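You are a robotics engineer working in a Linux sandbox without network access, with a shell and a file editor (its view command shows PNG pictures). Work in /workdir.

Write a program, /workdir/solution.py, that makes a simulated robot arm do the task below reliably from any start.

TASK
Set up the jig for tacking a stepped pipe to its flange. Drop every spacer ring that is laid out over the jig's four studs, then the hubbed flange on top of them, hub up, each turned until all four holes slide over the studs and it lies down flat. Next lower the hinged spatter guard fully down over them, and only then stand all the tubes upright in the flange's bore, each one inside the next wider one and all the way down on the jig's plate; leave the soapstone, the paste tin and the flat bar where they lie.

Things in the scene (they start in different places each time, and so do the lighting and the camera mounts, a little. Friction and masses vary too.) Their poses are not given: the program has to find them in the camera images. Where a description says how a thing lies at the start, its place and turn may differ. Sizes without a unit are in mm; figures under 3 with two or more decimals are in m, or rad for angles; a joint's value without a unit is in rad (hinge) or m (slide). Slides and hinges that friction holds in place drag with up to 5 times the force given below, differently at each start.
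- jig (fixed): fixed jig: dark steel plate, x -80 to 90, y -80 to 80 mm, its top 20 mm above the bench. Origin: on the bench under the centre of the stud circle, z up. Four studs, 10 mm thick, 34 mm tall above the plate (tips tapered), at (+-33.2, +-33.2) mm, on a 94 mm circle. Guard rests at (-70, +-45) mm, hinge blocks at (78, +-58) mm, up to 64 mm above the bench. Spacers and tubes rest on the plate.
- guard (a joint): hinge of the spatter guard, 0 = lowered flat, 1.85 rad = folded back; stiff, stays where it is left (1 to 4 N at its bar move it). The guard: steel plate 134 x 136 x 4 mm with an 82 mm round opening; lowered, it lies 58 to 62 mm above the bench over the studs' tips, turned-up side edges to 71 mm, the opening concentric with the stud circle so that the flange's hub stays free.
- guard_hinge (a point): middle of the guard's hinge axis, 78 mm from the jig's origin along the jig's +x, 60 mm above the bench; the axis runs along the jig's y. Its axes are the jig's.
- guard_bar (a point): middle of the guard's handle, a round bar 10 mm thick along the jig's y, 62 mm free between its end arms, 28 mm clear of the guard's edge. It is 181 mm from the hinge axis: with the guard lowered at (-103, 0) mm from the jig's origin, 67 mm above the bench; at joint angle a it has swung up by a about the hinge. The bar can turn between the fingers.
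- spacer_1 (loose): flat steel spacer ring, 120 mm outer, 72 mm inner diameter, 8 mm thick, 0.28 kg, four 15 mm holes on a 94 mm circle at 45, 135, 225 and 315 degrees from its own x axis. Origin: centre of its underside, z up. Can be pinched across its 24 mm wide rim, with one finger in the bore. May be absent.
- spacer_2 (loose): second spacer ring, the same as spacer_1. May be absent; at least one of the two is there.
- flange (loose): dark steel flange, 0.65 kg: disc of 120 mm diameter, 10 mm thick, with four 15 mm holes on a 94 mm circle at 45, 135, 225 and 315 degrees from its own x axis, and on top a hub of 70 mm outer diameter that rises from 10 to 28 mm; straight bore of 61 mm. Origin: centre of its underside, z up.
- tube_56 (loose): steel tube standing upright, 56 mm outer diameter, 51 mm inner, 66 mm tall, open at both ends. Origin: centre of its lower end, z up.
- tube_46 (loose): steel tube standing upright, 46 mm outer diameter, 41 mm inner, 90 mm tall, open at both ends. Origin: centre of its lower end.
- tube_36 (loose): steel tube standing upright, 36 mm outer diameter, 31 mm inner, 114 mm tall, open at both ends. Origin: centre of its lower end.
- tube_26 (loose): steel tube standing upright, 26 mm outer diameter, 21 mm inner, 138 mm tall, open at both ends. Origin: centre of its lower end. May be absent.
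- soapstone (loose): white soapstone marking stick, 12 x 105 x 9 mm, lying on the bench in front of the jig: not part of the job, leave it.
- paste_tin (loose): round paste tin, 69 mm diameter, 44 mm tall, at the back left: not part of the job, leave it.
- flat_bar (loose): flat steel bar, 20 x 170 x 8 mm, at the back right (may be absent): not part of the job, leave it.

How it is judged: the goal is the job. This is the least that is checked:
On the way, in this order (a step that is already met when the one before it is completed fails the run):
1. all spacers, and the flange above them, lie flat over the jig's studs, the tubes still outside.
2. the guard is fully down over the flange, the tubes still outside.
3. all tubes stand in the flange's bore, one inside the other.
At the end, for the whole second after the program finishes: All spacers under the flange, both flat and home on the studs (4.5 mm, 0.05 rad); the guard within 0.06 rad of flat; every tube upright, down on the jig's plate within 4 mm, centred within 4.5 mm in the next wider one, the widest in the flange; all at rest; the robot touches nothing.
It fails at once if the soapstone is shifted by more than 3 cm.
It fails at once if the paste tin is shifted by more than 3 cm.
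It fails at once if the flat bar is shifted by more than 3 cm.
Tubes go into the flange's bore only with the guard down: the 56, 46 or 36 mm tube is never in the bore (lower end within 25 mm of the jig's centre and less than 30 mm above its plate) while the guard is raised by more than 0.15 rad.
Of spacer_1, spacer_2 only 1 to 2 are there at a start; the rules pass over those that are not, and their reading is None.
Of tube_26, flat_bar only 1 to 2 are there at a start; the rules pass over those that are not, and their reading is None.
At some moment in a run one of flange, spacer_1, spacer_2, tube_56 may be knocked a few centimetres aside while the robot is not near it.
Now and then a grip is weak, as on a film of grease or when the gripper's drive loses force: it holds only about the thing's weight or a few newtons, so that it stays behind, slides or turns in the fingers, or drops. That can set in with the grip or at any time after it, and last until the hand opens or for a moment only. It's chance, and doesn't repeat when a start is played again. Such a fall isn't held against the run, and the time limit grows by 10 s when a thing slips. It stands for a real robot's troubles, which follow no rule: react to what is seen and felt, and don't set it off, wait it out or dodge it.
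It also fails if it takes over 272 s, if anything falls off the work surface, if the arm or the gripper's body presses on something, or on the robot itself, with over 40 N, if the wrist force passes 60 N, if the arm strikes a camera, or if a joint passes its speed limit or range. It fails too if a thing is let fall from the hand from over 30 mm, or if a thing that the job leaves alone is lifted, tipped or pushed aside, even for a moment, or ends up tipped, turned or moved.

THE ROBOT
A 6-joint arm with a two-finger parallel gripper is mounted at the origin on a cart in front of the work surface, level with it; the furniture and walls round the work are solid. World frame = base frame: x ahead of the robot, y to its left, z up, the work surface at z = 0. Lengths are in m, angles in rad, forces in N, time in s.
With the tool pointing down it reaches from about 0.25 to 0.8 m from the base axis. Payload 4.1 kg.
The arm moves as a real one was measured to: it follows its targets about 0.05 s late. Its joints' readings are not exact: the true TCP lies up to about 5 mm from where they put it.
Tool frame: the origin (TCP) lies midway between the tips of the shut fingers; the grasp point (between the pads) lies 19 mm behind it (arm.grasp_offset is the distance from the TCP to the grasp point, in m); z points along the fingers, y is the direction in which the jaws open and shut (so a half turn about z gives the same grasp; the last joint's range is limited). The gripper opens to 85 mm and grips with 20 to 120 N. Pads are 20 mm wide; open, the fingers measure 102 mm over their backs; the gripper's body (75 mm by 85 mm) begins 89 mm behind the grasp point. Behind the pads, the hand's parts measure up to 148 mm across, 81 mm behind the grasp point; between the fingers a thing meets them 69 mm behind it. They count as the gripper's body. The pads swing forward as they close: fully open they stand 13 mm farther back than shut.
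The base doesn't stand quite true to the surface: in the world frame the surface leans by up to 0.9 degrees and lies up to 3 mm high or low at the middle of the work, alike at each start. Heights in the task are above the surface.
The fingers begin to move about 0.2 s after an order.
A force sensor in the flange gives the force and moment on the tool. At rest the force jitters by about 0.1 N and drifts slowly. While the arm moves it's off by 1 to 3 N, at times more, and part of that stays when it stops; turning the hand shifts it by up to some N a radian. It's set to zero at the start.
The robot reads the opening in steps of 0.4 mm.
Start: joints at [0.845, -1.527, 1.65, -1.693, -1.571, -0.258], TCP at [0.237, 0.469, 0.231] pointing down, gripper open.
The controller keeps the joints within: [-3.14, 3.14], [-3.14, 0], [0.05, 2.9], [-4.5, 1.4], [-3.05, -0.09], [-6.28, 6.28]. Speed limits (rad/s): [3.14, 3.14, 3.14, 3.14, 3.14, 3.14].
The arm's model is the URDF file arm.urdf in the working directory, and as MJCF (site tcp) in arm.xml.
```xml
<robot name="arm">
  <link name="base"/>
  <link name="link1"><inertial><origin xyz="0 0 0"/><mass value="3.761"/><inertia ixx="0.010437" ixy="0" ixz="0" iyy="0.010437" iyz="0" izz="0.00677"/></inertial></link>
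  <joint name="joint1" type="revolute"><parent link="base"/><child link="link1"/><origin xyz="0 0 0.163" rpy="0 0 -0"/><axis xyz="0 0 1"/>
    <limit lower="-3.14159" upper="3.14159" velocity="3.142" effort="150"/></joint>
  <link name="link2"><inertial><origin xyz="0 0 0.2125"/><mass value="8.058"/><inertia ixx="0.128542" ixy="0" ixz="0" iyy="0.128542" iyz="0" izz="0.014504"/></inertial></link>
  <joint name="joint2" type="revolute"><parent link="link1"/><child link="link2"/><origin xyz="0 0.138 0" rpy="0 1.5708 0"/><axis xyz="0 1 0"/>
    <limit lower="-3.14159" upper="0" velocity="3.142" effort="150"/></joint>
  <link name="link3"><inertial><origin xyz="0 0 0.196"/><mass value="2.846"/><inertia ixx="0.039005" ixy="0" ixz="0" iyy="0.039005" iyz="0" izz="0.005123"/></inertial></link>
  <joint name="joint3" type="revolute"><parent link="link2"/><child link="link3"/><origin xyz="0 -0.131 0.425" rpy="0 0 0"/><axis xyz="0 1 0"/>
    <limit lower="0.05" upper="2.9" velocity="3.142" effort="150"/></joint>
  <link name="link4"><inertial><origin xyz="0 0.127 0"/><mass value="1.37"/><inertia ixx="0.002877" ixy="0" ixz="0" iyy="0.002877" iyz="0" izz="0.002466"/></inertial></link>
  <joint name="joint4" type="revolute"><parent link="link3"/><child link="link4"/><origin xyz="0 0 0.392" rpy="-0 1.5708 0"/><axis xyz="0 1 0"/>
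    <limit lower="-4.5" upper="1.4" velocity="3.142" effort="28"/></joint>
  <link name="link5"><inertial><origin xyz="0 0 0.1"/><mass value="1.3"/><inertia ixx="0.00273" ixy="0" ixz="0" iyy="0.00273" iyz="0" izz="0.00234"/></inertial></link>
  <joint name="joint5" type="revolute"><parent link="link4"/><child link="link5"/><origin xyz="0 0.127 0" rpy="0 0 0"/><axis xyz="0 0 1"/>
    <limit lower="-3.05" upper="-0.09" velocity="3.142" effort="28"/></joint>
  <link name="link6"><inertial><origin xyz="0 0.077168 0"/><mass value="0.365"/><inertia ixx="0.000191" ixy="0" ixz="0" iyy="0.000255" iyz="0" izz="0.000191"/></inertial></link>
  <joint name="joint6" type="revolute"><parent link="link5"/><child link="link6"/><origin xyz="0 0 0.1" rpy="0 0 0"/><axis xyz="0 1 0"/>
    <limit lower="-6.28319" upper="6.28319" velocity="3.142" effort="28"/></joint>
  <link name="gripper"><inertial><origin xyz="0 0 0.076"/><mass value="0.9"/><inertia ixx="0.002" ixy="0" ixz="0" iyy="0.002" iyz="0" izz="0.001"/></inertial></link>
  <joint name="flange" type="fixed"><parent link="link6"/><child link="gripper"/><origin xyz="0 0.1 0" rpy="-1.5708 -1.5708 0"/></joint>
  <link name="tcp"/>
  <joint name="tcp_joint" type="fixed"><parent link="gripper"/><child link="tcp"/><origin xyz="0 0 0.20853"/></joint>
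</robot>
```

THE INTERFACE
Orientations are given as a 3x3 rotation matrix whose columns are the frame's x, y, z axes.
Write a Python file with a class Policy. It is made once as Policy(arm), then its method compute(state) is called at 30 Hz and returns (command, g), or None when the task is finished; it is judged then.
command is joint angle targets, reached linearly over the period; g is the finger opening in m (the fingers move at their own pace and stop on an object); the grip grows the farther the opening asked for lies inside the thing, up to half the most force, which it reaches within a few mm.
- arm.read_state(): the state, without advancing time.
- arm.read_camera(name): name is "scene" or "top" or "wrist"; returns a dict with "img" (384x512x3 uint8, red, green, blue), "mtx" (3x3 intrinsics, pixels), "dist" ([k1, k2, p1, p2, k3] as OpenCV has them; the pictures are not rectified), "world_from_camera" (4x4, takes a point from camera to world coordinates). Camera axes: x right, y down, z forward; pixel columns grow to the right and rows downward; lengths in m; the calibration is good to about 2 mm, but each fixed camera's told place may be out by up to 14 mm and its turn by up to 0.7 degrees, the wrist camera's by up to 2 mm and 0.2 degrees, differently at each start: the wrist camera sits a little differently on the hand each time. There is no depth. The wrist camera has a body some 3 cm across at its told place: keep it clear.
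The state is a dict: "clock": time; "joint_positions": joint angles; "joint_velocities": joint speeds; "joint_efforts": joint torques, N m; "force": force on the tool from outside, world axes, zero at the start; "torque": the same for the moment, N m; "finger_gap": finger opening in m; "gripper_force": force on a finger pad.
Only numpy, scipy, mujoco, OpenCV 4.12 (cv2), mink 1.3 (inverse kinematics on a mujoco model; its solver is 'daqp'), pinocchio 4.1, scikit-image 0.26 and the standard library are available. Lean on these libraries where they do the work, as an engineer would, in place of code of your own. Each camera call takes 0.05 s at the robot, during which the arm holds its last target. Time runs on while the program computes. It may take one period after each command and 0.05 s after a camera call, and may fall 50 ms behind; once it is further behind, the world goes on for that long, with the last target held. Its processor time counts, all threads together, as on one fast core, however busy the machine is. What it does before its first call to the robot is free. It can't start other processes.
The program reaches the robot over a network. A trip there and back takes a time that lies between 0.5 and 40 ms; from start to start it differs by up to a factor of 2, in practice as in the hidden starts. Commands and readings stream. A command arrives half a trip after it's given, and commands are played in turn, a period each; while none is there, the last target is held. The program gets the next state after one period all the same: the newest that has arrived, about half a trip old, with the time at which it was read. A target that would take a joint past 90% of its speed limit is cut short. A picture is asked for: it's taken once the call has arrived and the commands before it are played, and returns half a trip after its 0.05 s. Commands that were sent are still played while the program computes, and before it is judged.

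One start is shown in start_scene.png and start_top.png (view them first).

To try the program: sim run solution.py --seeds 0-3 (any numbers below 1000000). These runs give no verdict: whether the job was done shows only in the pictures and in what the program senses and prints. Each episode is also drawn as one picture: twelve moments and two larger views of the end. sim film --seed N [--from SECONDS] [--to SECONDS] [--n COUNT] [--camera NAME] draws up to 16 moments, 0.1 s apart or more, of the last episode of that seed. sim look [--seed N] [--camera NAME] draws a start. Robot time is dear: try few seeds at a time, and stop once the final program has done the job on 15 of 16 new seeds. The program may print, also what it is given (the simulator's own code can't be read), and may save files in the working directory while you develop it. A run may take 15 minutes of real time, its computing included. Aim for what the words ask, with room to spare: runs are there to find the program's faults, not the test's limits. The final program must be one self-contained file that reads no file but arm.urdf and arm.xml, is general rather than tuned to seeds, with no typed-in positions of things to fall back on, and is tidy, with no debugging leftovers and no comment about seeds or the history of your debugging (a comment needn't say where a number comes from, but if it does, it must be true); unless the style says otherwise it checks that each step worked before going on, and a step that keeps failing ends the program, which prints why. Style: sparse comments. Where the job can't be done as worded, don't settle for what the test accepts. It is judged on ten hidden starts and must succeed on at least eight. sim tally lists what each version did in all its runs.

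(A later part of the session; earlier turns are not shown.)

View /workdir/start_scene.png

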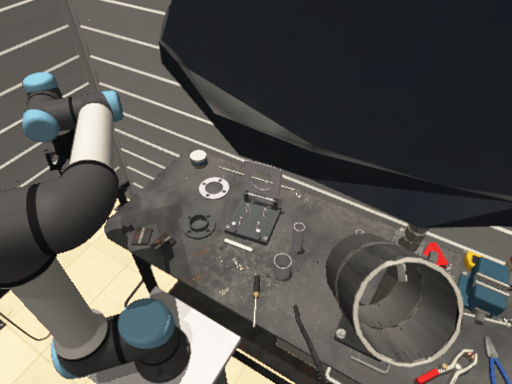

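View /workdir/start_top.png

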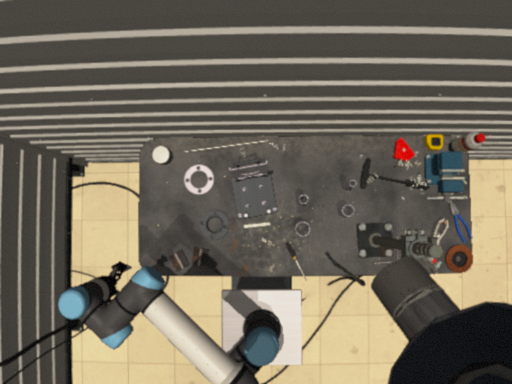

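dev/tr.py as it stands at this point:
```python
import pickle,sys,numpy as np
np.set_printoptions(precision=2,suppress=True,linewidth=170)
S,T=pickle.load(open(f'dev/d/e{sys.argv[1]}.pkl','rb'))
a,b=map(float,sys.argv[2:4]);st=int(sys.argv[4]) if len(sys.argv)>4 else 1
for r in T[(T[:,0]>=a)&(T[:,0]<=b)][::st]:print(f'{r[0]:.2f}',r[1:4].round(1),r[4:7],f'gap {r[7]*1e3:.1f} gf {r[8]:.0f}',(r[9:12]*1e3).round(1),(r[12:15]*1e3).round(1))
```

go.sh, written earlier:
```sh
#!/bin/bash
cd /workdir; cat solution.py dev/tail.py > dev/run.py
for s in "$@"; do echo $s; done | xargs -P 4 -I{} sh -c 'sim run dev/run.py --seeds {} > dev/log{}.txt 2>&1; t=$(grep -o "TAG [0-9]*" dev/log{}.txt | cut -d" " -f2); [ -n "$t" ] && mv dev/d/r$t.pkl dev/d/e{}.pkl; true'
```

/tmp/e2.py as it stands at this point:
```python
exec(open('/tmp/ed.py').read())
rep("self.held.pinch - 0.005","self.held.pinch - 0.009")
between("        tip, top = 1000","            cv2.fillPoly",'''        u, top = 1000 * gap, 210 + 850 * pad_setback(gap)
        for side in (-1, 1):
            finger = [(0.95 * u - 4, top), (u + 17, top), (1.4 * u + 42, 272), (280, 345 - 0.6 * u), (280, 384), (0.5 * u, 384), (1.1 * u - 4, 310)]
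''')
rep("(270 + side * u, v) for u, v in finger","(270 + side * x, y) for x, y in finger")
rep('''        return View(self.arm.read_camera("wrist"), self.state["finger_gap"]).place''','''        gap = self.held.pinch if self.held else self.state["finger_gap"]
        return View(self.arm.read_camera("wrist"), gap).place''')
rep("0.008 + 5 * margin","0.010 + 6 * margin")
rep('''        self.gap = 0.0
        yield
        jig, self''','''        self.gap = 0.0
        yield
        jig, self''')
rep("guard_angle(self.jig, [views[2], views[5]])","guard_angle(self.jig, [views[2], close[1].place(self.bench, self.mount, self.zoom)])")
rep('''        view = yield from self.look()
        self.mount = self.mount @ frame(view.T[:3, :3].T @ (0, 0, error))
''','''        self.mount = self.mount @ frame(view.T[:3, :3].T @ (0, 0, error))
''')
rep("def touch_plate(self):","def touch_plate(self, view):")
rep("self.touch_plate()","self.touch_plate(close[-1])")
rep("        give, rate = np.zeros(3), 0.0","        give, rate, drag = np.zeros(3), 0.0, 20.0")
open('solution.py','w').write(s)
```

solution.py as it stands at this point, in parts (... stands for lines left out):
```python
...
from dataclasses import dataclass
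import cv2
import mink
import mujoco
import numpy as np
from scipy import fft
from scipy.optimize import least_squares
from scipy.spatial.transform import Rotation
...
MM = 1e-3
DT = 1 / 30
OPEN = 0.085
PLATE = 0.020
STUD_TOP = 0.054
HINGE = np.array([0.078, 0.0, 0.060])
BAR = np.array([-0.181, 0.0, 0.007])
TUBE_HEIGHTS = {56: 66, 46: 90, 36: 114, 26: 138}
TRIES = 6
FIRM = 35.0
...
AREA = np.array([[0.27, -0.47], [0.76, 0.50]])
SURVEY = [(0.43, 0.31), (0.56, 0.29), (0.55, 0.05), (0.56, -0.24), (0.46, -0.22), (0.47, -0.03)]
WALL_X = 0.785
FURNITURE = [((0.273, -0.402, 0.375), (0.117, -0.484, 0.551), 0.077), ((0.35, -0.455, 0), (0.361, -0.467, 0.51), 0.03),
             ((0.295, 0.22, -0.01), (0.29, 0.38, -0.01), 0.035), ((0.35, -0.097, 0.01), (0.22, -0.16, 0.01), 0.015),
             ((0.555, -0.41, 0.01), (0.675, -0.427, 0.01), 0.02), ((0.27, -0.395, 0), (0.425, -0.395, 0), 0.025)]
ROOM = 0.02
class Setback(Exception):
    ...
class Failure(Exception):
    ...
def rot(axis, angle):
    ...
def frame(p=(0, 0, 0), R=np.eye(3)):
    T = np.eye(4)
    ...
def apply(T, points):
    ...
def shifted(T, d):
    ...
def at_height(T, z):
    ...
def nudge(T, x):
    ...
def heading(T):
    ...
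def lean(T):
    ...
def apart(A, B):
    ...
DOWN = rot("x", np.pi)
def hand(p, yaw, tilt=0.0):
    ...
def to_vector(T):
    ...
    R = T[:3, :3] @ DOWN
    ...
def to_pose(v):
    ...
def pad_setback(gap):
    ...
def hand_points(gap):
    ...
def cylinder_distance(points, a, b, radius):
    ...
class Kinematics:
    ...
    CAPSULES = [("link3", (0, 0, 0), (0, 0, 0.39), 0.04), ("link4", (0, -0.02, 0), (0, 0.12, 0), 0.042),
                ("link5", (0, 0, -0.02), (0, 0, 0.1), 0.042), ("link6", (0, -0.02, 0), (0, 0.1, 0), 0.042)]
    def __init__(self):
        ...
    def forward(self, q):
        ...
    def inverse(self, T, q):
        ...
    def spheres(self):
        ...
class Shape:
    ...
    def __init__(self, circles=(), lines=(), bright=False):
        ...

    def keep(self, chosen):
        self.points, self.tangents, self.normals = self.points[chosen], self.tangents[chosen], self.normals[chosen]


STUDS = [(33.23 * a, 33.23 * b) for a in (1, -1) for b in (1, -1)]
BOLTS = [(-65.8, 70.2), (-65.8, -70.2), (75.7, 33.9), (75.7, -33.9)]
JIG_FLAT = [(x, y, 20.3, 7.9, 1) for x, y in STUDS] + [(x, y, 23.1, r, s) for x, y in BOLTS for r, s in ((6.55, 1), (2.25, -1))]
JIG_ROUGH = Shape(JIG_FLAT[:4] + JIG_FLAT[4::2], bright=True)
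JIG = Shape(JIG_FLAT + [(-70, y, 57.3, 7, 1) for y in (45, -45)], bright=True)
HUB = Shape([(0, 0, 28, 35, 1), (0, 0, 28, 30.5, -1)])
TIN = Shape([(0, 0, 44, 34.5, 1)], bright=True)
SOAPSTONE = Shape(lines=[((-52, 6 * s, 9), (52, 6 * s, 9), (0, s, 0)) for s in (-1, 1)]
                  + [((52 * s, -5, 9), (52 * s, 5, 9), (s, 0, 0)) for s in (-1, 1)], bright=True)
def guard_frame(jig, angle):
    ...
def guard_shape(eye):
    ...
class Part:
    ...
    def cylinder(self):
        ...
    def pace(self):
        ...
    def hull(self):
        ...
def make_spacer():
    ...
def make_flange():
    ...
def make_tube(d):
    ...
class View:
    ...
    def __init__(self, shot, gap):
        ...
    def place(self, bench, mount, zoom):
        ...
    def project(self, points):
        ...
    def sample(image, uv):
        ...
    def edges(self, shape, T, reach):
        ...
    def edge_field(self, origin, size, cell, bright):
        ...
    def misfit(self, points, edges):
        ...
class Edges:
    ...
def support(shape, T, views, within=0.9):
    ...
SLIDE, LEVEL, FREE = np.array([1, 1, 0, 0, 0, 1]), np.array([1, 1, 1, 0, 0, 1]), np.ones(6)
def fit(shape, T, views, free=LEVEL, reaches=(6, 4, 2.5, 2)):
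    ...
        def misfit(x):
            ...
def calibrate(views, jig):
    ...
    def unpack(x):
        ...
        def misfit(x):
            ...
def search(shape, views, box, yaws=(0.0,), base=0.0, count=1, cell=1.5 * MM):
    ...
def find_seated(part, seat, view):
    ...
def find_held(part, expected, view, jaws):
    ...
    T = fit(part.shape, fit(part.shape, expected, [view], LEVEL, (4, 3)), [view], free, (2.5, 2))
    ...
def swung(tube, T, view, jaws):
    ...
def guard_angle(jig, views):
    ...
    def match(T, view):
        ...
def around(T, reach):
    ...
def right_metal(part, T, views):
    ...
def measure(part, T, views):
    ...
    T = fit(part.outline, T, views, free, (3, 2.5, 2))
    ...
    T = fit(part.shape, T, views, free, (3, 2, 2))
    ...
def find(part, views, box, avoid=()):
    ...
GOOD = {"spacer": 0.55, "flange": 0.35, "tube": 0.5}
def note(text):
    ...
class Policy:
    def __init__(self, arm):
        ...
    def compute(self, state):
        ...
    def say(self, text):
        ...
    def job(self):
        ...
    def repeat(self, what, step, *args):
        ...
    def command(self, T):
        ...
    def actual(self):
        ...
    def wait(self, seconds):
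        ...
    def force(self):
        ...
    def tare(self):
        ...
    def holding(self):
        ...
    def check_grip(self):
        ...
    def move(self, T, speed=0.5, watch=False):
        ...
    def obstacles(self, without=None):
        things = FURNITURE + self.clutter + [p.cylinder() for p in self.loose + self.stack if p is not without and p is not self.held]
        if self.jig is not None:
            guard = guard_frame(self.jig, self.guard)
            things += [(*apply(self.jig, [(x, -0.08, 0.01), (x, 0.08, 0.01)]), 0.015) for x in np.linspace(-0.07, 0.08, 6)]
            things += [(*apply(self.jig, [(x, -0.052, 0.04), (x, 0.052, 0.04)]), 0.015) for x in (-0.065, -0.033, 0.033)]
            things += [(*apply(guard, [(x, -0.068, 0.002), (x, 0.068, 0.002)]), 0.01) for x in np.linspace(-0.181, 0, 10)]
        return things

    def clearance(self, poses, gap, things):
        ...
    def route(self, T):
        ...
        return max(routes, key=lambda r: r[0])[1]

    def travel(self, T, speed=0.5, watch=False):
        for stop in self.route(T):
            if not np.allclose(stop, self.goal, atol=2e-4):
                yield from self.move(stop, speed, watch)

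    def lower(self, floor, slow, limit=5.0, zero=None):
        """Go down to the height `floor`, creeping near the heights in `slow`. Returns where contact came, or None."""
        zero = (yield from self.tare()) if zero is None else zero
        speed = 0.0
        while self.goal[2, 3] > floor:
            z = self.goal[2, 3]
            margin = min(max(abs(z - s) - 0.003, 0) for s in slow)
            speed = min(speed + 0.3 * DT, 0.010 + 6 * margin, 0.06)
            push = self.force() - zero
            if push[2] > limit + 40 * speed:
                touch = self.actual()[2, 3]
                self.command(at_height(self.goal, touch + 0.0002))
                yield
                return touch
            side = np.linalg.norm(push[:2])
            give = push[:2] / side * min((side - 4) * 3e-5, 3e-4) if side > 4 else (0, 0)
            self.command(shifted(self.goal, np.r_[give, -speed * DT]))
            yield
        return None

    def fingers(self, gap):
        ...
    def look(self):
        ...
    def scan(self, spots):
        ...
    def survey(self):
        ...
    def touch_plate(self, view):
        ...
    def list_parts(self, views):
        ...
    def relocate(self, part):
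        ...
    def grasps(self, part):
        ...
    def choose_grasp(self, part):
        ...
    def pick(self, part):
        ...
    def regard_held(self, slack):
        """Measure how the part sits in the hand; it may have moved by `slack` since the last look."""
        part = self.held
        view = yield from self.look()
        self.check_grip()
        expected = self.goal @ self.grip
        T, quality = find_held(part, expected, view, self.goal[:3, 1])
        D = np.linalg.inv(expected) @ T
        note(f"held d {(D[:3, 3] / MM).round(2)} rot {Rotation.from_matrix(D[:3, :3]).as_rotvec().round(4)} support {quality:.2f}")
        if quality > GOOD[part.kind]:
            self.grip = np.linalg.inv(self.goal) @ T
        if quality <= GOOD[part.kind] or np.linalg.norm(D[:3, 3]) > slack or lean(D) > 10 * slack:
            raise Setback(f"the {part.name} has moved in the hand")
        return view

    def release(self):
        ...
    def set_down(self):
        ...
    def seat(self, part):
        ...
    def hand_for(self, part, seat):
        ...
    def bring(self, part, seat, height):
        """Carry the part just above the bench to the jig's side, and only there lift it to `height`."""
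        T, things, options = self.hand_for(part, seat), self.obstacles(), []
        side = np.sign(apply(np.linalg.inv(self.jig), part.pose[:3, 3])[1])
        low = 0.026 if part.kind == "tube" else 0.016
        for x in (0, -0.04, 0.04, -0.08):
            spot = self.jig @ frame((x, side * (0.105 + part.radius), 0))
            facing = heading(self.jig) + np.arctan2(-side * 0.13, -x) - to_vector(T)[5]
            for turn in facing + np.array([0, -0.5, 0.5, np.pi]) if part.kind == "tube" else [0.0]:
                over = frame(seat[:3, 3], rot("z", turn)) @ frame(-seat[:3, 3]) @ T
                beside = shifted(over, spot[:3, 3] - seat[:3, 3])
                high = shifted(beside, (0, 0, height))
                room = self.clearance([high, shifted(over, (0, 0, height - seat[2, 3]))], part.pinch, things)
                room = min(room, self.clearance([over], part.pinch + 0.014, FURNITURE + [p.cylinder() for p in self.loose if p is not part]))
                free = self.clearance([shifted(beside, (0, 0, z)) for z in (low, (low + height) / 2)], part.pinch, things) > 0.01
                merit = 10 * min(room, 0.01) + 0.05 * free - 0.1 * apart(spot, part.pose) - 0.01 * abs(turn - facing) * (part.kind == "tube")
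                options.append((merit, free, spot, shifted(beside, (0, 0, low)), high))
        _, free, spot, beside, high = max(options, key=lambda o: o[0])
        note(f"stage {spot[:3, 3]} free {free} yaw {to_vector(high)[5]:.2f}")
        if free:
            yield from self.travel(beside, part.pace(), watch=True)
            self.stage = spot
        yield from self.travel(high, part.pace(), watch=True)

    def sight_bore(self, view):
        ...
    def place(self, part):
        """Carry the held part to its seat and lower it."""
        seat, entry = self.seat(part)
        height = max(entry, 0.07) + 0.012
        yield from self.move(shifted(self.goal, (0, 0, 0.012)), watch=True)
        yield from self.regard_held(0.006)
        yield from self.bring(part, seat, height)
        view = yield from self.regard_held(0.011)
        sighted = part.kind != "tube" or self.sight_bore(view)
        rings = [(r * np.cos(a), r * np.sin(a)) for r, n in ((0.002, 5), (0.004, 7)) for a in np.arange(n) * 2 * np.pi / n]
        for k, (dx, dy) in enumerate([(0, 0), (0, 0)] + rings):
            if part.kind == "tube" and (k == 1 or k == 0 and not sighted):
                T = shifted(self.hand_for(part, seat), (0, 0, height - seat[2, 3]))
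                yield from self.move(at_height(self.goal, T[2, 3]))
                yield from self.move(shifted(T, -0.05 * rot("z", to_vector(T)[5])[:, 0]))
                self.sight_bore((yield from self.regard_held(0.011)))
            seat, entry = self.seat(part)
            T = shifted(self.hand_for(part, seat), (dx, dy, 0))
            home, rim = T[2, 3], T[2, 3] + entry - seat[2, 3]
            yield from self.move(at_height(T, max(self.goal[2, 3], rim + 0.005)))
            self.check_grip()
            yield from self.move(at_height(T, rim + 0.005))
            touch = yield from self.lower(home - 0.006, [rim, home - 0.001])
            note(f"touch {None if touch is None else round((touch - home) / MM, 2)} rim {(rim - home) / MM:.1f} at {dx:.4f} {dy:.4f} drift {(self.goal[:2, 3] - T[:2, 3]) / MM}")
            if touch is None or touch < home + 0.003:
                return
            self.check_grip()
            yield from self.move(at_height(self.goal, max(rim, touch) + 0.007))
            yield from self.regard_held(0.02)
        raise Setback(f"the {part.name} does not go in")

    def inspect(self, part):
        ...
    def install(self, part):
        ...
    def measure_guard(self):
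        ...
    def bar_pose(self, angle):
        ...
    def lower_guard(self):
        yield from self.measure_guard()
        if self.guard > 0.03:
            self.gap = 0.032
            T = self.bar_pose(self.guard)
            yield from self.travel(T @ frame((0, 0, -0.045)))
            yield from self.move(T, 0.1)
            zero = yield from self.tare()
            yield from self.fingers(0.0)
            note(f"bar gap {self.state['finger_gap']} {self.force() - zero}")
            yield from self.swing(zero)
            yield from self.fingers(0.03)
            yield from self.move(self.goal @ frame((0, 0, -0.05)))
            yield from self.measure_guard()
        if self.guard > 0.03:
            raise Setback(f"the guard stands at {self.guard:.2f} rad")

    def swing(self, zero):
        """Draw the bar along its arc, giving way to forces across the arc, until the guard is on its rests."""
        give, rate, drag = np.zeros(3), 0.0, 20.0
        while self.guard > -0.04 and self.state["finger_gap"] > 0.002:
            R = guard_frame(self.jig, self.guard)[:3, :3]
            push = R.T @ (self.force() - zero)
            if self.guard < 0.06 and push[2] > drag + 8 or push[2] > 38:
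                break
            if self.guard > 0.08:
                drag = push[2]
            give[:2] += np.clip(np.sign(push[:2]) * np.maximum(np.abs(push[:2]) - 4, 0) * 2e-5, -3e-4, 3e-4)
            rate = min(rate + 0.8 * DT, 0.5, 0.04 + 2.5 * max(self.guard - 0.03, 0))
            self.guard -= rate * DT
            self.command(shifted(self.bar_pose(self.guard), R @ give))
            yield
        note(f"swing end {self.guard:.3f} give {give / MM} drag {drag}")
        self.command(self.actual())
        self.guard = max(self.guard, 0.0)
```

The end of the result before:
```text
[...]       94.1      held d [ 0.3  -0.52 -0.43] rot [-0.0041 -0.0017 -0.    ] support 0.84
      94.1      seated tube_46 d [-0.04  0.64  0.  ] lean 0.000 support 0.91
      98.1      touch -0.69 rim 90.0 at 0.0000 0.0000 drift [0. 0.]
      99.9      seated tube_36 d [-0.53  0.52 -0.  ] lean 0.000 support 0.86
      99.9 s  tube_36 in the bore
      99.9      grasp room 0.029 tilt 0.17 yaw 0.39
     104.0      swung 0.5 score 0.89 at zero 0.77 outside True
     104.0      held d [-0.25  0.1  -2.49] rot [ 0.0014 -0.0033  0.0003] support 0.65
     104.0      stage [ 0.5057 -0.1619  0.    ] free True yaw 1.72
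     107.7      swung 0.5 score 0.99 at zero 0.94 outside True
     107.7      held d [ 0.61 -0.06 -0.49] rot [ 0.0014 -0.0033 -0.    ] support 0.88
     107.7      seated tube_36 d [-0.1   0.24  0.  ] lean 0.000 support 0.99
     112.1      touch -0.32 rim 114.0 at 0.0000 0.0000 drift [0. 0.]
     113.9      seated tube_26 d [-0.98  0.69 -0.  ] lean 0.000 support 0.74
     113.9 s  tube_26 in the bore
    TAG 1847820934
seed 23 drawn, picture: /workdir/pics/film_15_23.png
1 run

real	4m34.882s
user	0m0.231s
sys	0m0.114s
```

```bash
cd /workdir; python dev/tr.py 20 50.6 52.4 2; cat > /tmp/e5.py <<'E'
exec(open('/tmp/ed.py').read())
between('''            things += [(*apply(self.jig, [(x, -0.08''','''        return things''','''            things += [(*apply(self.jig, [(x, -0.08, 0.008), (x, 0.08, 0.008)]), 0.013) for x in np.linspace(-0.07, 0.08, 9)]
            things += [(*apply(self.jig, np.array([(x, y, 0), (x, y, top)]) * MM), r * MM) for x, y, top, r in JIG_POSTS]
            things += [(*apply(guard, [(x, -0.068, 0.003), (x, 0.068, 0.003)]), 0.008) for x in np.linspace(-0.181, 0, 15)]
''')
rep("JIG_FLAT = ","JIG_POSTS = [(x, y, 54, 5) for x, y in STUDS] + [(x, s * y, top, r) for x, y, top, r in ((-70, 45, 58, 7), (78, 58, 64, 11)) for s in (1, -1)]\nJIG_FLAT = ")
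rep("        for x in (0, -0.04, 0.04, -0.08):","        for x in (0, -0.04, 0.04, -0.08) if part.kind == \"tube\" else (-0.02, -0.06):")
rep("self.clearance([high, shifted(over, (0, 0, height - seat[2, 3]))], part.pinch, things)","self.clearance([shifted(high, u * (seat - spot)[:3, 3] * (1, 1, 0)) for u in np.linspace(0, 1, 5)], part.pinch, things)")
rep("10 * min(room, 0.01)","20 * min(room, 0.008)")
rep("lean(D) > 10 * slack","lean(D) > 15 * slack")
between("    def lower(self","        zero = (yield",'''    def lower(self, floor, slow, top_speed=0.03):
        """Go down to the height `floor`, creeping near the heights in `slow`. Returns where contact came, or None."""
''')
rep("zero = (yield from self.tare()) if zero is None else zero","zero = yield from self.tare()")
rep('''            margin = min(max(abs(z - s) - 0.003, 0) for s in slow)
            speed = min(speed + 0.3 * DT, 0.010 + 6 * margin, 0.06)''','''            margin = min(max(z - s - 0.003, 3 * (s - z - 0.003), 0) for s in slow)
            speed = min(speed + 0.3 * DT, 0.010 + 2 * margin, top_speed)''')
rep("if push[2] > limit + 40 * speed:","if push[2] > 6:")
rep('''        view = yield from self.regard_held(0.011)
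        sighted = part.kind != "tube" or self.sight_bore(view)
''','''        sighted = part.kind != "tube" or self.sight_bore((yield from self.regard_held(0.011)))
''')
between('''            T = shifted(self.hand_for(part, seat), (dx, dy, 0))''','''            note(f"touch {None''','''            above = shifted(seat, (dx, dy, entry - seat[2, 3] + 0.006))
            if apart(self.goal @ self.grip, above) > 0.01:
                yield from self.move(self.hand_for(part, at_height(above, height)))
                yield from self.regard_held(0.011)
            yield from self.move(self.hand_for(part, above))
            T = self.goal
            rim, home = T[2, 3] - 0.006, T[2, 3] - above[2, 3] + seat[2, 3]
            touch = yield from self.lower(home - 0.006, [rim, home - 0.001], 0.05 if part.kind == "tube" else 0.025)
''')
rep("touch < home + 0.003","touch < home + 0.002")
between("        give, rate, drag","            if self.guard > 0.08:",'''        give, rate, drag = np.zeros(3), 0.0, 20.0
        while self.guard > -0.04 and self.state["gripper_force"] > FIRM / 2 and np.linalg.norm(give) < 0.012:
            R = guard_frame(self.jig, self.guard)[:3, :3]
            push = R.T @ (self.force() - zero)
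            if self.guard < 0.06 and push[2] > drag + 8 or np.linalg.norm(push) > 34:
                break
''')
open('solution.py','w').write(s)
E
python /tmp/e5.py
cat > dev/exp1.py <<'E'

class Policy(Policy):
    def job(self):
        self.q = np.array(self.state["joint_positions"]); self.goal = self.kin.forward(self.q)
        yield from self.survey()
        rng = np.random.default_rng(int(self.jig[0, 3] * 1e3))
        for part in [p for p in self.loose if p.kind == 'tube'][1::2]:
            try:
                yield from self.pick(part)
                yield from self.move(shifted(self.goal, (0, 0, 0.02)))
                T = self.goal @ self.grip
                a = 0.55 if part.name == 'tube_46' else 0.35
                U = frame(T[:3, 3], Rotation.from_rotvec(self.goal[:3, 1] * a * (1 if self.goal[1, 0] < 0 else -1) * 1).as_matrix() @ T[:3, :3])
                yield from self.move(U @ np.linalg.inv(self.grip))
                self.held = None
                yield from self.fingers(OPEN); yield from self.wait(.5)
                yield from self.move(shifted(self.goal, (0, 0, .1)))
            except Setback as e: print(e); self.held = None
        part = self.loose[0 if rng.random() < 2 else -1]
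        for part, off in zip([p for p in self.loose if p.kind != 'tube'][-2:][::ORDER], [OFF]):
            yield from self.pick(part)
            yield from self.move(shifted(self.goal, (0, 0, 0.02)))
            yield from self.travel(self.hand_for(part, self.jig @ frame(off)))
            self.held = None
            yield from self.fingers(min(part.pinch + .03, OPEN)); yield from self.wait(.5)
            yield from self.move(shifted(self.goal, (0, 0, .05)))
        self.gap = OPEN
        for x, y, z, yaw in [(-.03, 0.03, .14, np.pi), (-.03, .0, .14, np.pi / 2)]:
            yield from self.travel(self.jig @ hand((x, y, z), yaw)); yield from self.look()
        yield from self.travel(hand((.47, -.03, .29), 0))
        yield from self.scan(SURVEY[::-1][:3])
E
(cat solution.py dev/tail.py; echo "ORDER=1;OFF=(-0.01,0.05,0.068)"; cat dev/exp1.py) > dev/x1.py;(cat solution.py dev/tail.py; echo "ORDER=-1;OFF=(-0.012,0.09,0.068)"; cat dev/exp1.py) > dev/x2.py
cat > dev/gox.sh <<'E'
#!/bin/bash
cd /workdir; sim run $1 --seeds $2 > dev/log$3.txt 2>&1; t=$(grep -o "TAG [0-9]*" dev/log$3.txt | cut -d" " -f2); [ -n "$t" ] && mv dev/d/r$t.pkl dev/d/e$3.pkl; true
E
chmod +x dev/gox.sh; dev/gox.sh dev/x1.py 7 x1 & dev/gox.sh dev/x2.py 12 x2 & dev/go.sh 3 6; wait; head -3 dev/logx?.txt; tail -n 5 dev/logx?.txt;  for s in 3 6; do grep -v "route room.*None\|  find\| face \|  tin\|soap\|  gap\|swung\|grasp room" dev/log$s.txt; done
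```

```text
50.61 [ -3.8 -11.   -9.2] [-0.18  0.17  0.01] gap 64.6 gf 68 [507.8 -29.4  65.7] [507.  -29.1  66.5]
50.67 [-3.2 -9.8 -6.7] [-0.17  0.09 -0.  ] gap 64.6 gf 68 [507.8 -29.4  65.7] [507.  -29.1  64.8]
50.74 [ -3.3 -10.3  -6.3] [-0.19  0.04  0.  ] gap 64.6 gf 68 [507.8 -29.4  65.7] [507.3 -29.2  65. ]
50.81 [ -3.2 -10.5  -6.3] [-0.17  0.06  0.  ] gap 64.6 gf 68 [507.8 -29.4  65.7] [507.4 -29.2  65.2]
50.88 [ -3.6 -10.7  -6.1] [-0.17  0.06 -0.  ] gap 64.6 gf 68 [507.8 -29.4  65.4] [507.4 -29.2  65.2]
50.94 [ -3.5 -10.5  -5.7] [-0.17  0.06 -0.  ] gap 64.6 gf 68 [507.8 -29.4  64.2] [507.4 -29.2  65.2]
51.01 [ -3.6 -10.2  -6. ] [-0.17  0.06  0.01] gap 64.6 gf 68 [507.8 -29.4  63.4] [507.5 -29.3  64.4]
51.08 [ -3.6 -10.4  -6.1] [-0.17  0.07 -0.  ] gap 64.6 gf 68 [507.8 -29.4  62.8] [507.4 -29.2  63.3]
51.14 [ -2.9 -10.1  -5.9] [-0.17  0.06 -0.01] gap 64.6 gf 68 [507.8 -29.4  62.1] [507.4 -29.2  62.6]
51.21 [ -3.1 -10.5  -5.7] [-0.16  0.06 -0.01] gap 64.6 gf 68 [507.8 -29.4  61.4] [507.4 -29.2  61.9]
51.27 [ -3.1 -10.5  -5.5] [-0.16  0.05 -0.01] gap 64.6 gf 68 [507.8 -29.4  60.8] [507.4 -29.2  61.3]
51.34 [ -3.4 -10.3  -5.6] [-0.17  0.06 -0.01] gap 64.6 gf 68 [507.8 -29.4  60.1] [507.4 -29.2  60.6]
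51.41 [ -3.1 -10.1  -5.5] [-0.17  0.06 -0.01] gap 64.6 gf 68 [507.8 -29.4  59.4] [507.4 -29.2  60. ]
51.48 [ -2.8 -10.1  -5.8] [-0.16  0.06 -0.01] gap 64.6 gf 68 [507.8 -29.4  58.8] [507.4 -29.2  59.3]
51.54 [-3.4 -9.9 -6.1] [-0.17  0.07  0.01] gap 64.6 gf 68 [507.8 -29.4  58.1] [507.4 -29.2  58.6]
51.61 [ -3.3 -10.1  -5.8] [-0.16  0.07  0.  ] gap 64.6 gf 68 [507.8 -29.4  57.4] [507.4 -29.2  58. ]
51.67 [ -3.6 -10.2  -6.1] [-0.17  0.06  0.01] gap 64.6 gf 68 [507.8 -29.4  56.6] [507.4 -29.2  57.3]
51.74 [ -3.7 -10.4  -5.4] [-0.17  0.07  0.01] gap 64.6 gf 68 [507.8 -29.4  55.3] [507.4 -29.2  56.6]
51.81 [ -3.5 -10.1  -2.1] [-0.18  0.06 -0.03] gap 64.6 gf 64 [507.8 -29.4  53.5] [507.5 -29.3  55.7]
51.88 [ -3.4 -10.4  -5.5] [-0.17  0.07  0.  ] gap 63.9 gf 76 [507.8 -29.4  50.9] [507.4 -29.2  54.1]
51.94 [-3.1 -9.9 -5.6] [-0.17  0.06 -0.  ] gap 63.9 gf 76 [507.8 -29.4  48.1] [507.4 -29.3  52. ]
52.01 [ -3.8 -10.4  -6.5] [-0.18  0.07  0.01] gap 63.9 gf 76 [507.8 -29.4  46.3] [507.4 -29.3  49.1]
52.08 [ -4.1 -10.1  -6.3] [-0.17  0.08  0.01] gap 63.9 gf 76 [507.8 -29.4  45.1] [507.3 -29.2  46.7]
52.14 [-5.8 -8.9  5.2] [-0.38  0.67 -0.05] gap 63.9 gf 77 [507.8 -29.4  45.4] [507.4 -29.3  45.2]
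52.21 [-5.2 -9.4  5.4] [-0.49  0.5  -0.07] gap 63.9 gf 77 [507.8 -29.4  45.4] [507.9 -29.5  45.2]
52.27 [ -3.3 -11.   -2. ] [-0.53 -0.05  0.03] gap 63.9 gf 76 [507.8 -29.4  45.4] [507.8 -29.5  45.4]
52.34 [ -3.  -10.8  -1.4] [-0.56 -0.11  0.03] gap 63.9 gf 76 [507.8 -29.4  45.4] [507.8 -29.5  45.4]
==> dev/logx1.txt <==
seed 7: ran (58.24 s, 4.09 s of it while the program computed)
  peaks (forces smoothed over 0.04 s; joint_speed as a share of its limit): {'wrist_N': 26.33, 'joint_speed': 0.61}
  printed:

==> dev/logx2.txt <==
seed 12: ran (19.11 s, 3.25 s of it while the program computed)
  peaks (forces smoothed over 0.04 s; joint_speed as a share of its limit): {'wrist_N': 14.15, 'joint_speed': 0.59}
  printed:
==> dev/logx1.txt <==
      50.5      route room 0.044 z 0.140 detour None
      52.4      route room 0.092 z 0.290 detour None
    TAG 548735246
seed 7 drawn, picture: /workdir/pics/film_21_7.png
1 run

==> dev/logx2.txt <==
      15.4      find tube_36 [ 0.5794 -0.3746  0.0003] match 0.88 support 0.50
    Stopped: the tube_36 was not found
    TAG 175460480
seed 12 drawn, picture: /workdir/pics/film_19_12.png
1 run
seed 3: ran (181.67 s, 9.9 s of it while the program computed)
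  peaks (forces smoothed over 0.04 s; joint_speed as a share of its limit): {'wrist_N': 21.56, 'joint_speed': 0.59}
  printed:
       7.4      jig [0.5308 0.0295 0.005 ] 0.03963736697754468 match 0.6986157298088074
      13.3      cal [0.5303 0.0285 0.0026] [ 0.0119 -0.0107  0.9999] mount [0.4173 0.743  0.1388] zoom 1.0052896655908066 support 0.8400935344425802
      15.1      touch 0.97
      15.6 s  found spacer, spacer, flange, tube_56, tube_46, tube_36, tube_26
      15.6      guard 1.61 score 0.40 other 0.34
      23.4      bench touch -0.0003438093965766661 expected -0.0014515031243500596
      24.4      held d [-0.09  0.29 -2.07] rot [ 0.0076 -0.0055 -0.0049] support 0.78
      24.4      stage [ 0.505   0.1928 -0.    ] free False yaw 3.18
      27.4      held d [-0.19  0.17 -0.12] rot [-0.001  -0.0076  0.0029] support 0.80
      30.7      touch -1.4 rim 34.0 at 0.0000 0.0000 drift [0. 0.]
      32.5      seated spacer d [ 0.19  0.71 -1.44] lean 0.004 support 0.59
      32.5 s  spacer on the studs
      36.0      bench touch -0.0007045954907364503 expected -0.0014502859675393255
      37.0      held d [-0.04  0.42 -1.91] rot [-0.0005 -0.0084 -0.0079] support 0.76
      37.0      stage [ 0.505   0.1928 -0.    ] free False yaw 3.18
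      39.1      held d [-0.05 -0.03 -0.21] rot [ 0.0069 -0.0025  0.0003] support 0.72
      42.1      touch -1.31 rim 26.0 at 0.0000 0.0000 drift [0. 0.]
      44.0      seated spacer d [-0.02  0.82 -0.24] lean 0.005 support 0.63
      44.0 s  spacer on the studs
      48.3      bench touch -0.004341697142993261 expected -0.0029609034514367204
      49.4      held d [ 0.85 -0.31 -2.84] rot [-0.0073 -0.001  -0.0005] support 0.49
      49.4      stage [ 0.4651  0.1915 -0.    ] free True yaw 3.17
      51.7      held d [-0.22 -0.03  0.03] rot [ 0.0003  0.0104 -0.0037] support 0.50
      54.3      touch -1.41 rim 18.0 at 0.0000 0.0000 drift [0. 0.]
      55.8      seated flange d [-0.33 -0.35 -1.93] lean 0.029 support 0.46
      55.8 s  flange on the studs
      58.5      guard 1.61 score 0.54 other 0.40
      60.9      bar gap 0.004667 [ 0.5767 -0.0638  4.5085]
      65.2      swing end 0.019 give [-3.3238 -0.3291  0.    ] drag 6.41063632757129
      67.5      guard -0.01 score 0.80 other 0.53
      67.5 s  guard down
      77.0      held d [ 0.41  0.07 -1.2 ] rot [ 0.     -0.0076 -0.0001] support 0.73
      77.0      stage [ 0.4547 -0.107  -0.    ] free True yaw 1.05
      79.2      held d [-0.2   0.12  0.62] rot [-0.      0.0076 -0.    ] support 0.59
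      79.2      hub [0.1633 0.2405 0.    ] 0.42051228880882263
      80.2      held d [-0.06 -0.06 -0.52] rot [-0.  0. -0.] support 0.51
      80.2      hub [-0.2601  0.1838  0.    ] 0.6718026479085286
      80.9      held d [ 0.02 -0.04  0.46] rot [ 0.     -0.      0.0007] support 0.62
      84.0      touch -0.34 rim 44.0 at 0.0000 0.0000 drift [0. 0.]
      85.8      seated tube_56 d [-0.3   0.28  0.  ] lean 0.000 support 0.95
      85.8 s  tube_56 in the bore
      94.3      held d [ 0.05  0.16 -0.71] rot [-0.     -0.      0.0002] support 0.61
      94.3      stage [ 0.4945 -0.1007 -0.    ] free True yaw 1.30
      96.9      held d [0.18 0.03 0.01] rot [-0. -0.  0.] support 0.73
      96.9      seated tube_56 d [-1.96 -6.97  0.  ] lean 0.000 support 0.61
      97.8      held d [-0.03  0.   -0.15] rot [ 0. -0.  0.] support 0.74
      97.8      seated tube_56 d [ 0.06 -0.18  0.  ] lean 0.000 support 0.81
      98.5      held d [ 0.27 -0.01  0.62] rot [ 0. -0.  0.] support 0.67
     101.9      touch 0.42 rim 66.0 at 0.0000 0.0000 drift [0. 0.]
     103.7      seated tube_46 d [-0.41  0.4   0.  ] lean 0.000 support 0.78
     103.7 s  tube_46 in the bore
     108.3      held d [-0.1   0.38 -0.55] rot [-0.      0.     -0.0001] support 0.55
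     108.3      stage [ 0.5743 -0.0931 -0.    ] free True yaw 1.90
     108.3      route room 0.016 z 0.160 detour (-0.1, 0.0, 0, 0, 0, 0)
     113.9      held d [ 0.02 -0.03 -1.42] rot [-0.  0. -0.] support 0.46
     113.9 s  tube_36 in the bore? Not yet: the tube_36 has moved in the hand
     123.5      held d [-0.28 -0.36 -0.74] rot [-0.0041  0.0017  0.0001] support 0.51
     123.5      stage [ 0.5743 -0.0931 -0.    ] free True yaw 1.90
     124.9      held d [0.   0.01 0.22] rot [ 0. -0.  0.] support 0.54
     124.9      seated tube_46 d [0.31 0.33 0.  ] lean 0.000 support 0.90
     125.9      held d [0.02 0.2  0.57] rot [ 0. -0.  0.] support 0.48
     125.9 s  tube_36 in the bore? Not yet: the tube_36 has moved in the hand
     137.1      held d [-0.29 -0.32 -0.54] rot [-0.0041  0.0017  0.    ] support 0.52
     137.1      stage [ 0.5743 -0.0931 -0.    ] free True yaw 1.90
     138.6      held d [ 0.02 -0.09  0.06] rot [ 0.     -0.      0.0001] support 0.53
     138.6      seated tube_46 d [-0.01  0.    0.  ] lean 0.000 support 0.90
     139.6      held d [0.05 0.31 0.8 ] rot [-0.  0. -0.] support 0.49
     139.6 s  tube_36 in the bore? Not yet: the tube_36 has moved in the hand
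     150.8      held d [-0.29 -0.41 -0.71] rot [-0.0041  0.0017  0.    ] support 0.57
     150.8      stage [ 0.5743 -0.0931 -0.    ] free True yaw 1.90
     152.2      held d [-0.01  0.09  0.32] rot [ 0. -0.  0.] support 0.52
     152.2      seated tube_46 d [-0.02 -0.    0.  ] lean 0.000 support 0.90
     153.1      held d [0.07 0.27 0.83] rot [ 0. -0.  0.] support 0.47
     153.1 s  tube_36 in the bore? Not yet: the tube_36 has moved in the hand
     164.4      held d [-0.3  -0.36 -0.66] rot [-0.0041  0.0017  0.0001] support 0.53
     164.4      stage [ 0.5743 -0.0931 -0.    ] free True yaw 1.90
     165.8      held d [0.12 0.25 0.76] rot [ 0. -0.  0.] support 0.51
     165.8      seated tube_46 d [ 0.02  0.01 -0.  ] lean 0.000 support 0.90
     166.7      held d [-0.05  0.05  0.16] rot [-0.  0. -0.] support 0.47
     166.7 s  tube_36 in the bore? Not yet: the tube_36 has moved in the hand
     177.8      held d [-0.22 -0.04 -0.04] rot [-0.0041  0.0017  0.    ] support 0.55
     177.8      stage [ 0.5743 -0.0931 -0.    ] free True yaw 1.90
     179.2      held d [-0.07 -0.18 -0.28] rot [ 0. -0.  0.] support 0.52
     179.2      seated tube_46 d [ 0.01 -0.02  0.  ] lean 0.000 support 0.90
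     180.1      held d [0.08 0.16 0.47] rot [-0.  0. -0.] support 0.47
     180.1 s  tube_36 in the bore? Not yet: the tube_36 has moved in the hand
    Stopped: 'tube_36 in the bore' failed 6 times
    TAG 533881639
seed 3 drawn, picture: /workdir/pics/film_20_3.png
1 run
seed 6: ran (110.79 s, 5.15 s of it while the program computed)
  peaks (forces smoothed over 0.04 s; joint_speed as a share of its limit): {'wrist_N': 23.12, 'joint_speed': 0.58}
  printed:
       7.0      jig [ 0.5241 -0.0045  0.0049] -0.04218715173660703 match 0.7661335468292236
      12.9      cal [ 0.5239 -0.0049  0.0028] [ 0.0107 -0.0086  0.9999] mount [-0.0431  0.6778  0.1422] zoom 1.0051465249751983 support 0.9034794123199349
      14.7      touch 0.41
      15.2 s  found spacer, spacer, flange, tube_56, tube_46, tube_36
      15.2      guard 1.83 score 0.43 other 0.33
      21.8      bench touch -0.0017092499448723266 expected -0.0026468886911062478
      22.8      held d [-0.01  0.42 -2.  ] rot [ 0.0045 -0.0111 -0.0066] support 0.97
      22.8      stage [0.4723 0.1629 0.    ] free True yaw 3.10
      25.2      held d [-0.05  0.05 -0.11] rot [-0.0008 -0.0007  0.0019] support 0.97
      28.5      touch -1.35 rim 34.0 at 0.0000 0.0000 drift [0. 0.]
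      30.4      seated spacer d [ 0.    0.63 -1.15] lean 0.011 support 0.85
      30.4 s  spacer on the studs
      34.5      bench touch -0.00010579913382240298 expected -0.001191150332179895
      35.5      held d [-0.03  0.33 -2.25] rot [ 0.0075 -0.0118 -0.0028] support 0.97
      35.5      stage [0.4723 0.1629 0.    ] free True yaw 3.09
      35.5      route room 0.017 z 0.018 detour (-0.05, 0.0, 0, 0, 0, 0)
      38.8      held d [-0.02  0.1  -0.06] rot [ 0.0004  0.002  -0.0003] support 0.83
      41.8      touch -1.37 rim 26.0 at 0.0000 0.0000 drift [0. 0.]
      43.6      seated spacer d [-0.01  0.72 -1.17] lean 0.012 support 0.86
      43.6 s  spacer on the studs
      48.6      bench touch -0.0014155295410186296 expected -0.0029609034514367274
      49.7      held d [ 0.01 -0.05 -2.86] rot [-0.0024  0.0043  0.0002] support 0.75
      49.7      stage [0.5122 0.1609 0.    ] free True yaw 3.09
      52.4      held d [-0.13 -0.09  0.25] rot [-0.0013  0.005   0.0002] support 0.74
      55.1      touch -1.5 rim 18.0 at 0.0000 0.0000 drift [0. 0.]
      56.6      seated flange d [ 0.22  0.28 -2.95] lean 0.010 support 0.72
      56.6 s  flange on the studs
      59.3      guard 1.84 score 0.65 other 0.50
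      61.7      bar gap 0.005026 [0.244  0.1209 2.4588]
      66.4      swing end 0.021 give [-3.4654 -0.0031  0.    ] drag 4.78258125098305
      68.7      guard -0.01 score 0.87 other 0.58
      68.7 s  guard down
      73.8      held d [-0.01  0.15 -0.66] rot [-0.  0. -0.] support 0.96
      73.8      stage [ 0.4773 -0.1357 -0.    ] free True yaw 1.22
      76.0      held d [0.14 0.08 0.16] rot [-0.  0. -0.] support 0.97
      76.0      hub [-1.0258 -0.2903  0.    ] 0.467875599861145
      77.0      held d [-0.06 -0.03 -0.18] rot [-0.      0.     -0.0002] support 0.88
      77.0      hub [-0.4952  0.3797  0.    ] 0.675448481241862
      77.6      held d [0.06 0.06 0.13] rot [-0.  0. -0.] support 0.94
      80.7      touch -0.48 rim 44.0 at 0.0000 0.0000 drift [0. 0.]
      82.6      seated tube_56 d [0.11 0.89 0.  ] lean 0.000 support 0.99
      82.6 s  tube_56 in the bore
      86.8      held d [-0.14  0.15 -0.52] rot [ 0. -0.  0.] support 0.97
      86.8      stage [ 0.4376 -0.1287  0.    ] free True yaw 0.97
      88.8      held d [-0.02 -0.09 -0.15] rot [ 0. -0.  0.] support 0.97
      88.8      seated tube_56 d [0.21 0.01 0.  ] lean 0.000 support 0.74
      89.8      held d [-0.03  0.12  0.13] rot [-0.  0. -0.] support 0.89
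      93.3      touch -1.07 rim 66.0 at 0.0000 0.0000 drift [0. 0.]
      95.1      seated tube_46 d [-0.04 -0.01  0.  ] lean 0.000 support 0.89
      95.1 s  tube_46 in the bore
      99.5      held d [ 0.04  0.37 -0.17] rot [ 0. -0.  0.] support 0.97
      99.5      stage [ 0.5577 -0.1297 -0.    ] free True yaw 1.82
     102.7      held d [0.45 0.23 1.02] rot [ 0. -0.  0.] support 0.97
     102.7      seated tube_46 d [ 0.28  0.4  -0.  ] lean 0.000 support 0.94
     103.7      held d [-0.01 -0.02 -0.14] rot [ 0. -0.  0.] support 0.97
     107.6      touch -0.57 rim 90.0 at 0.0000 0.0000 drift [0. 0.]
     109.4      seated tube_36 d [-0.44  0.29  0.  ] lean 0.000 support 0.74
     109.4 s  tube_36 in the bore
    TAG 153463838
seed 6 drawn, picture: /workdir/pics/film_18_6.png
1 run
```

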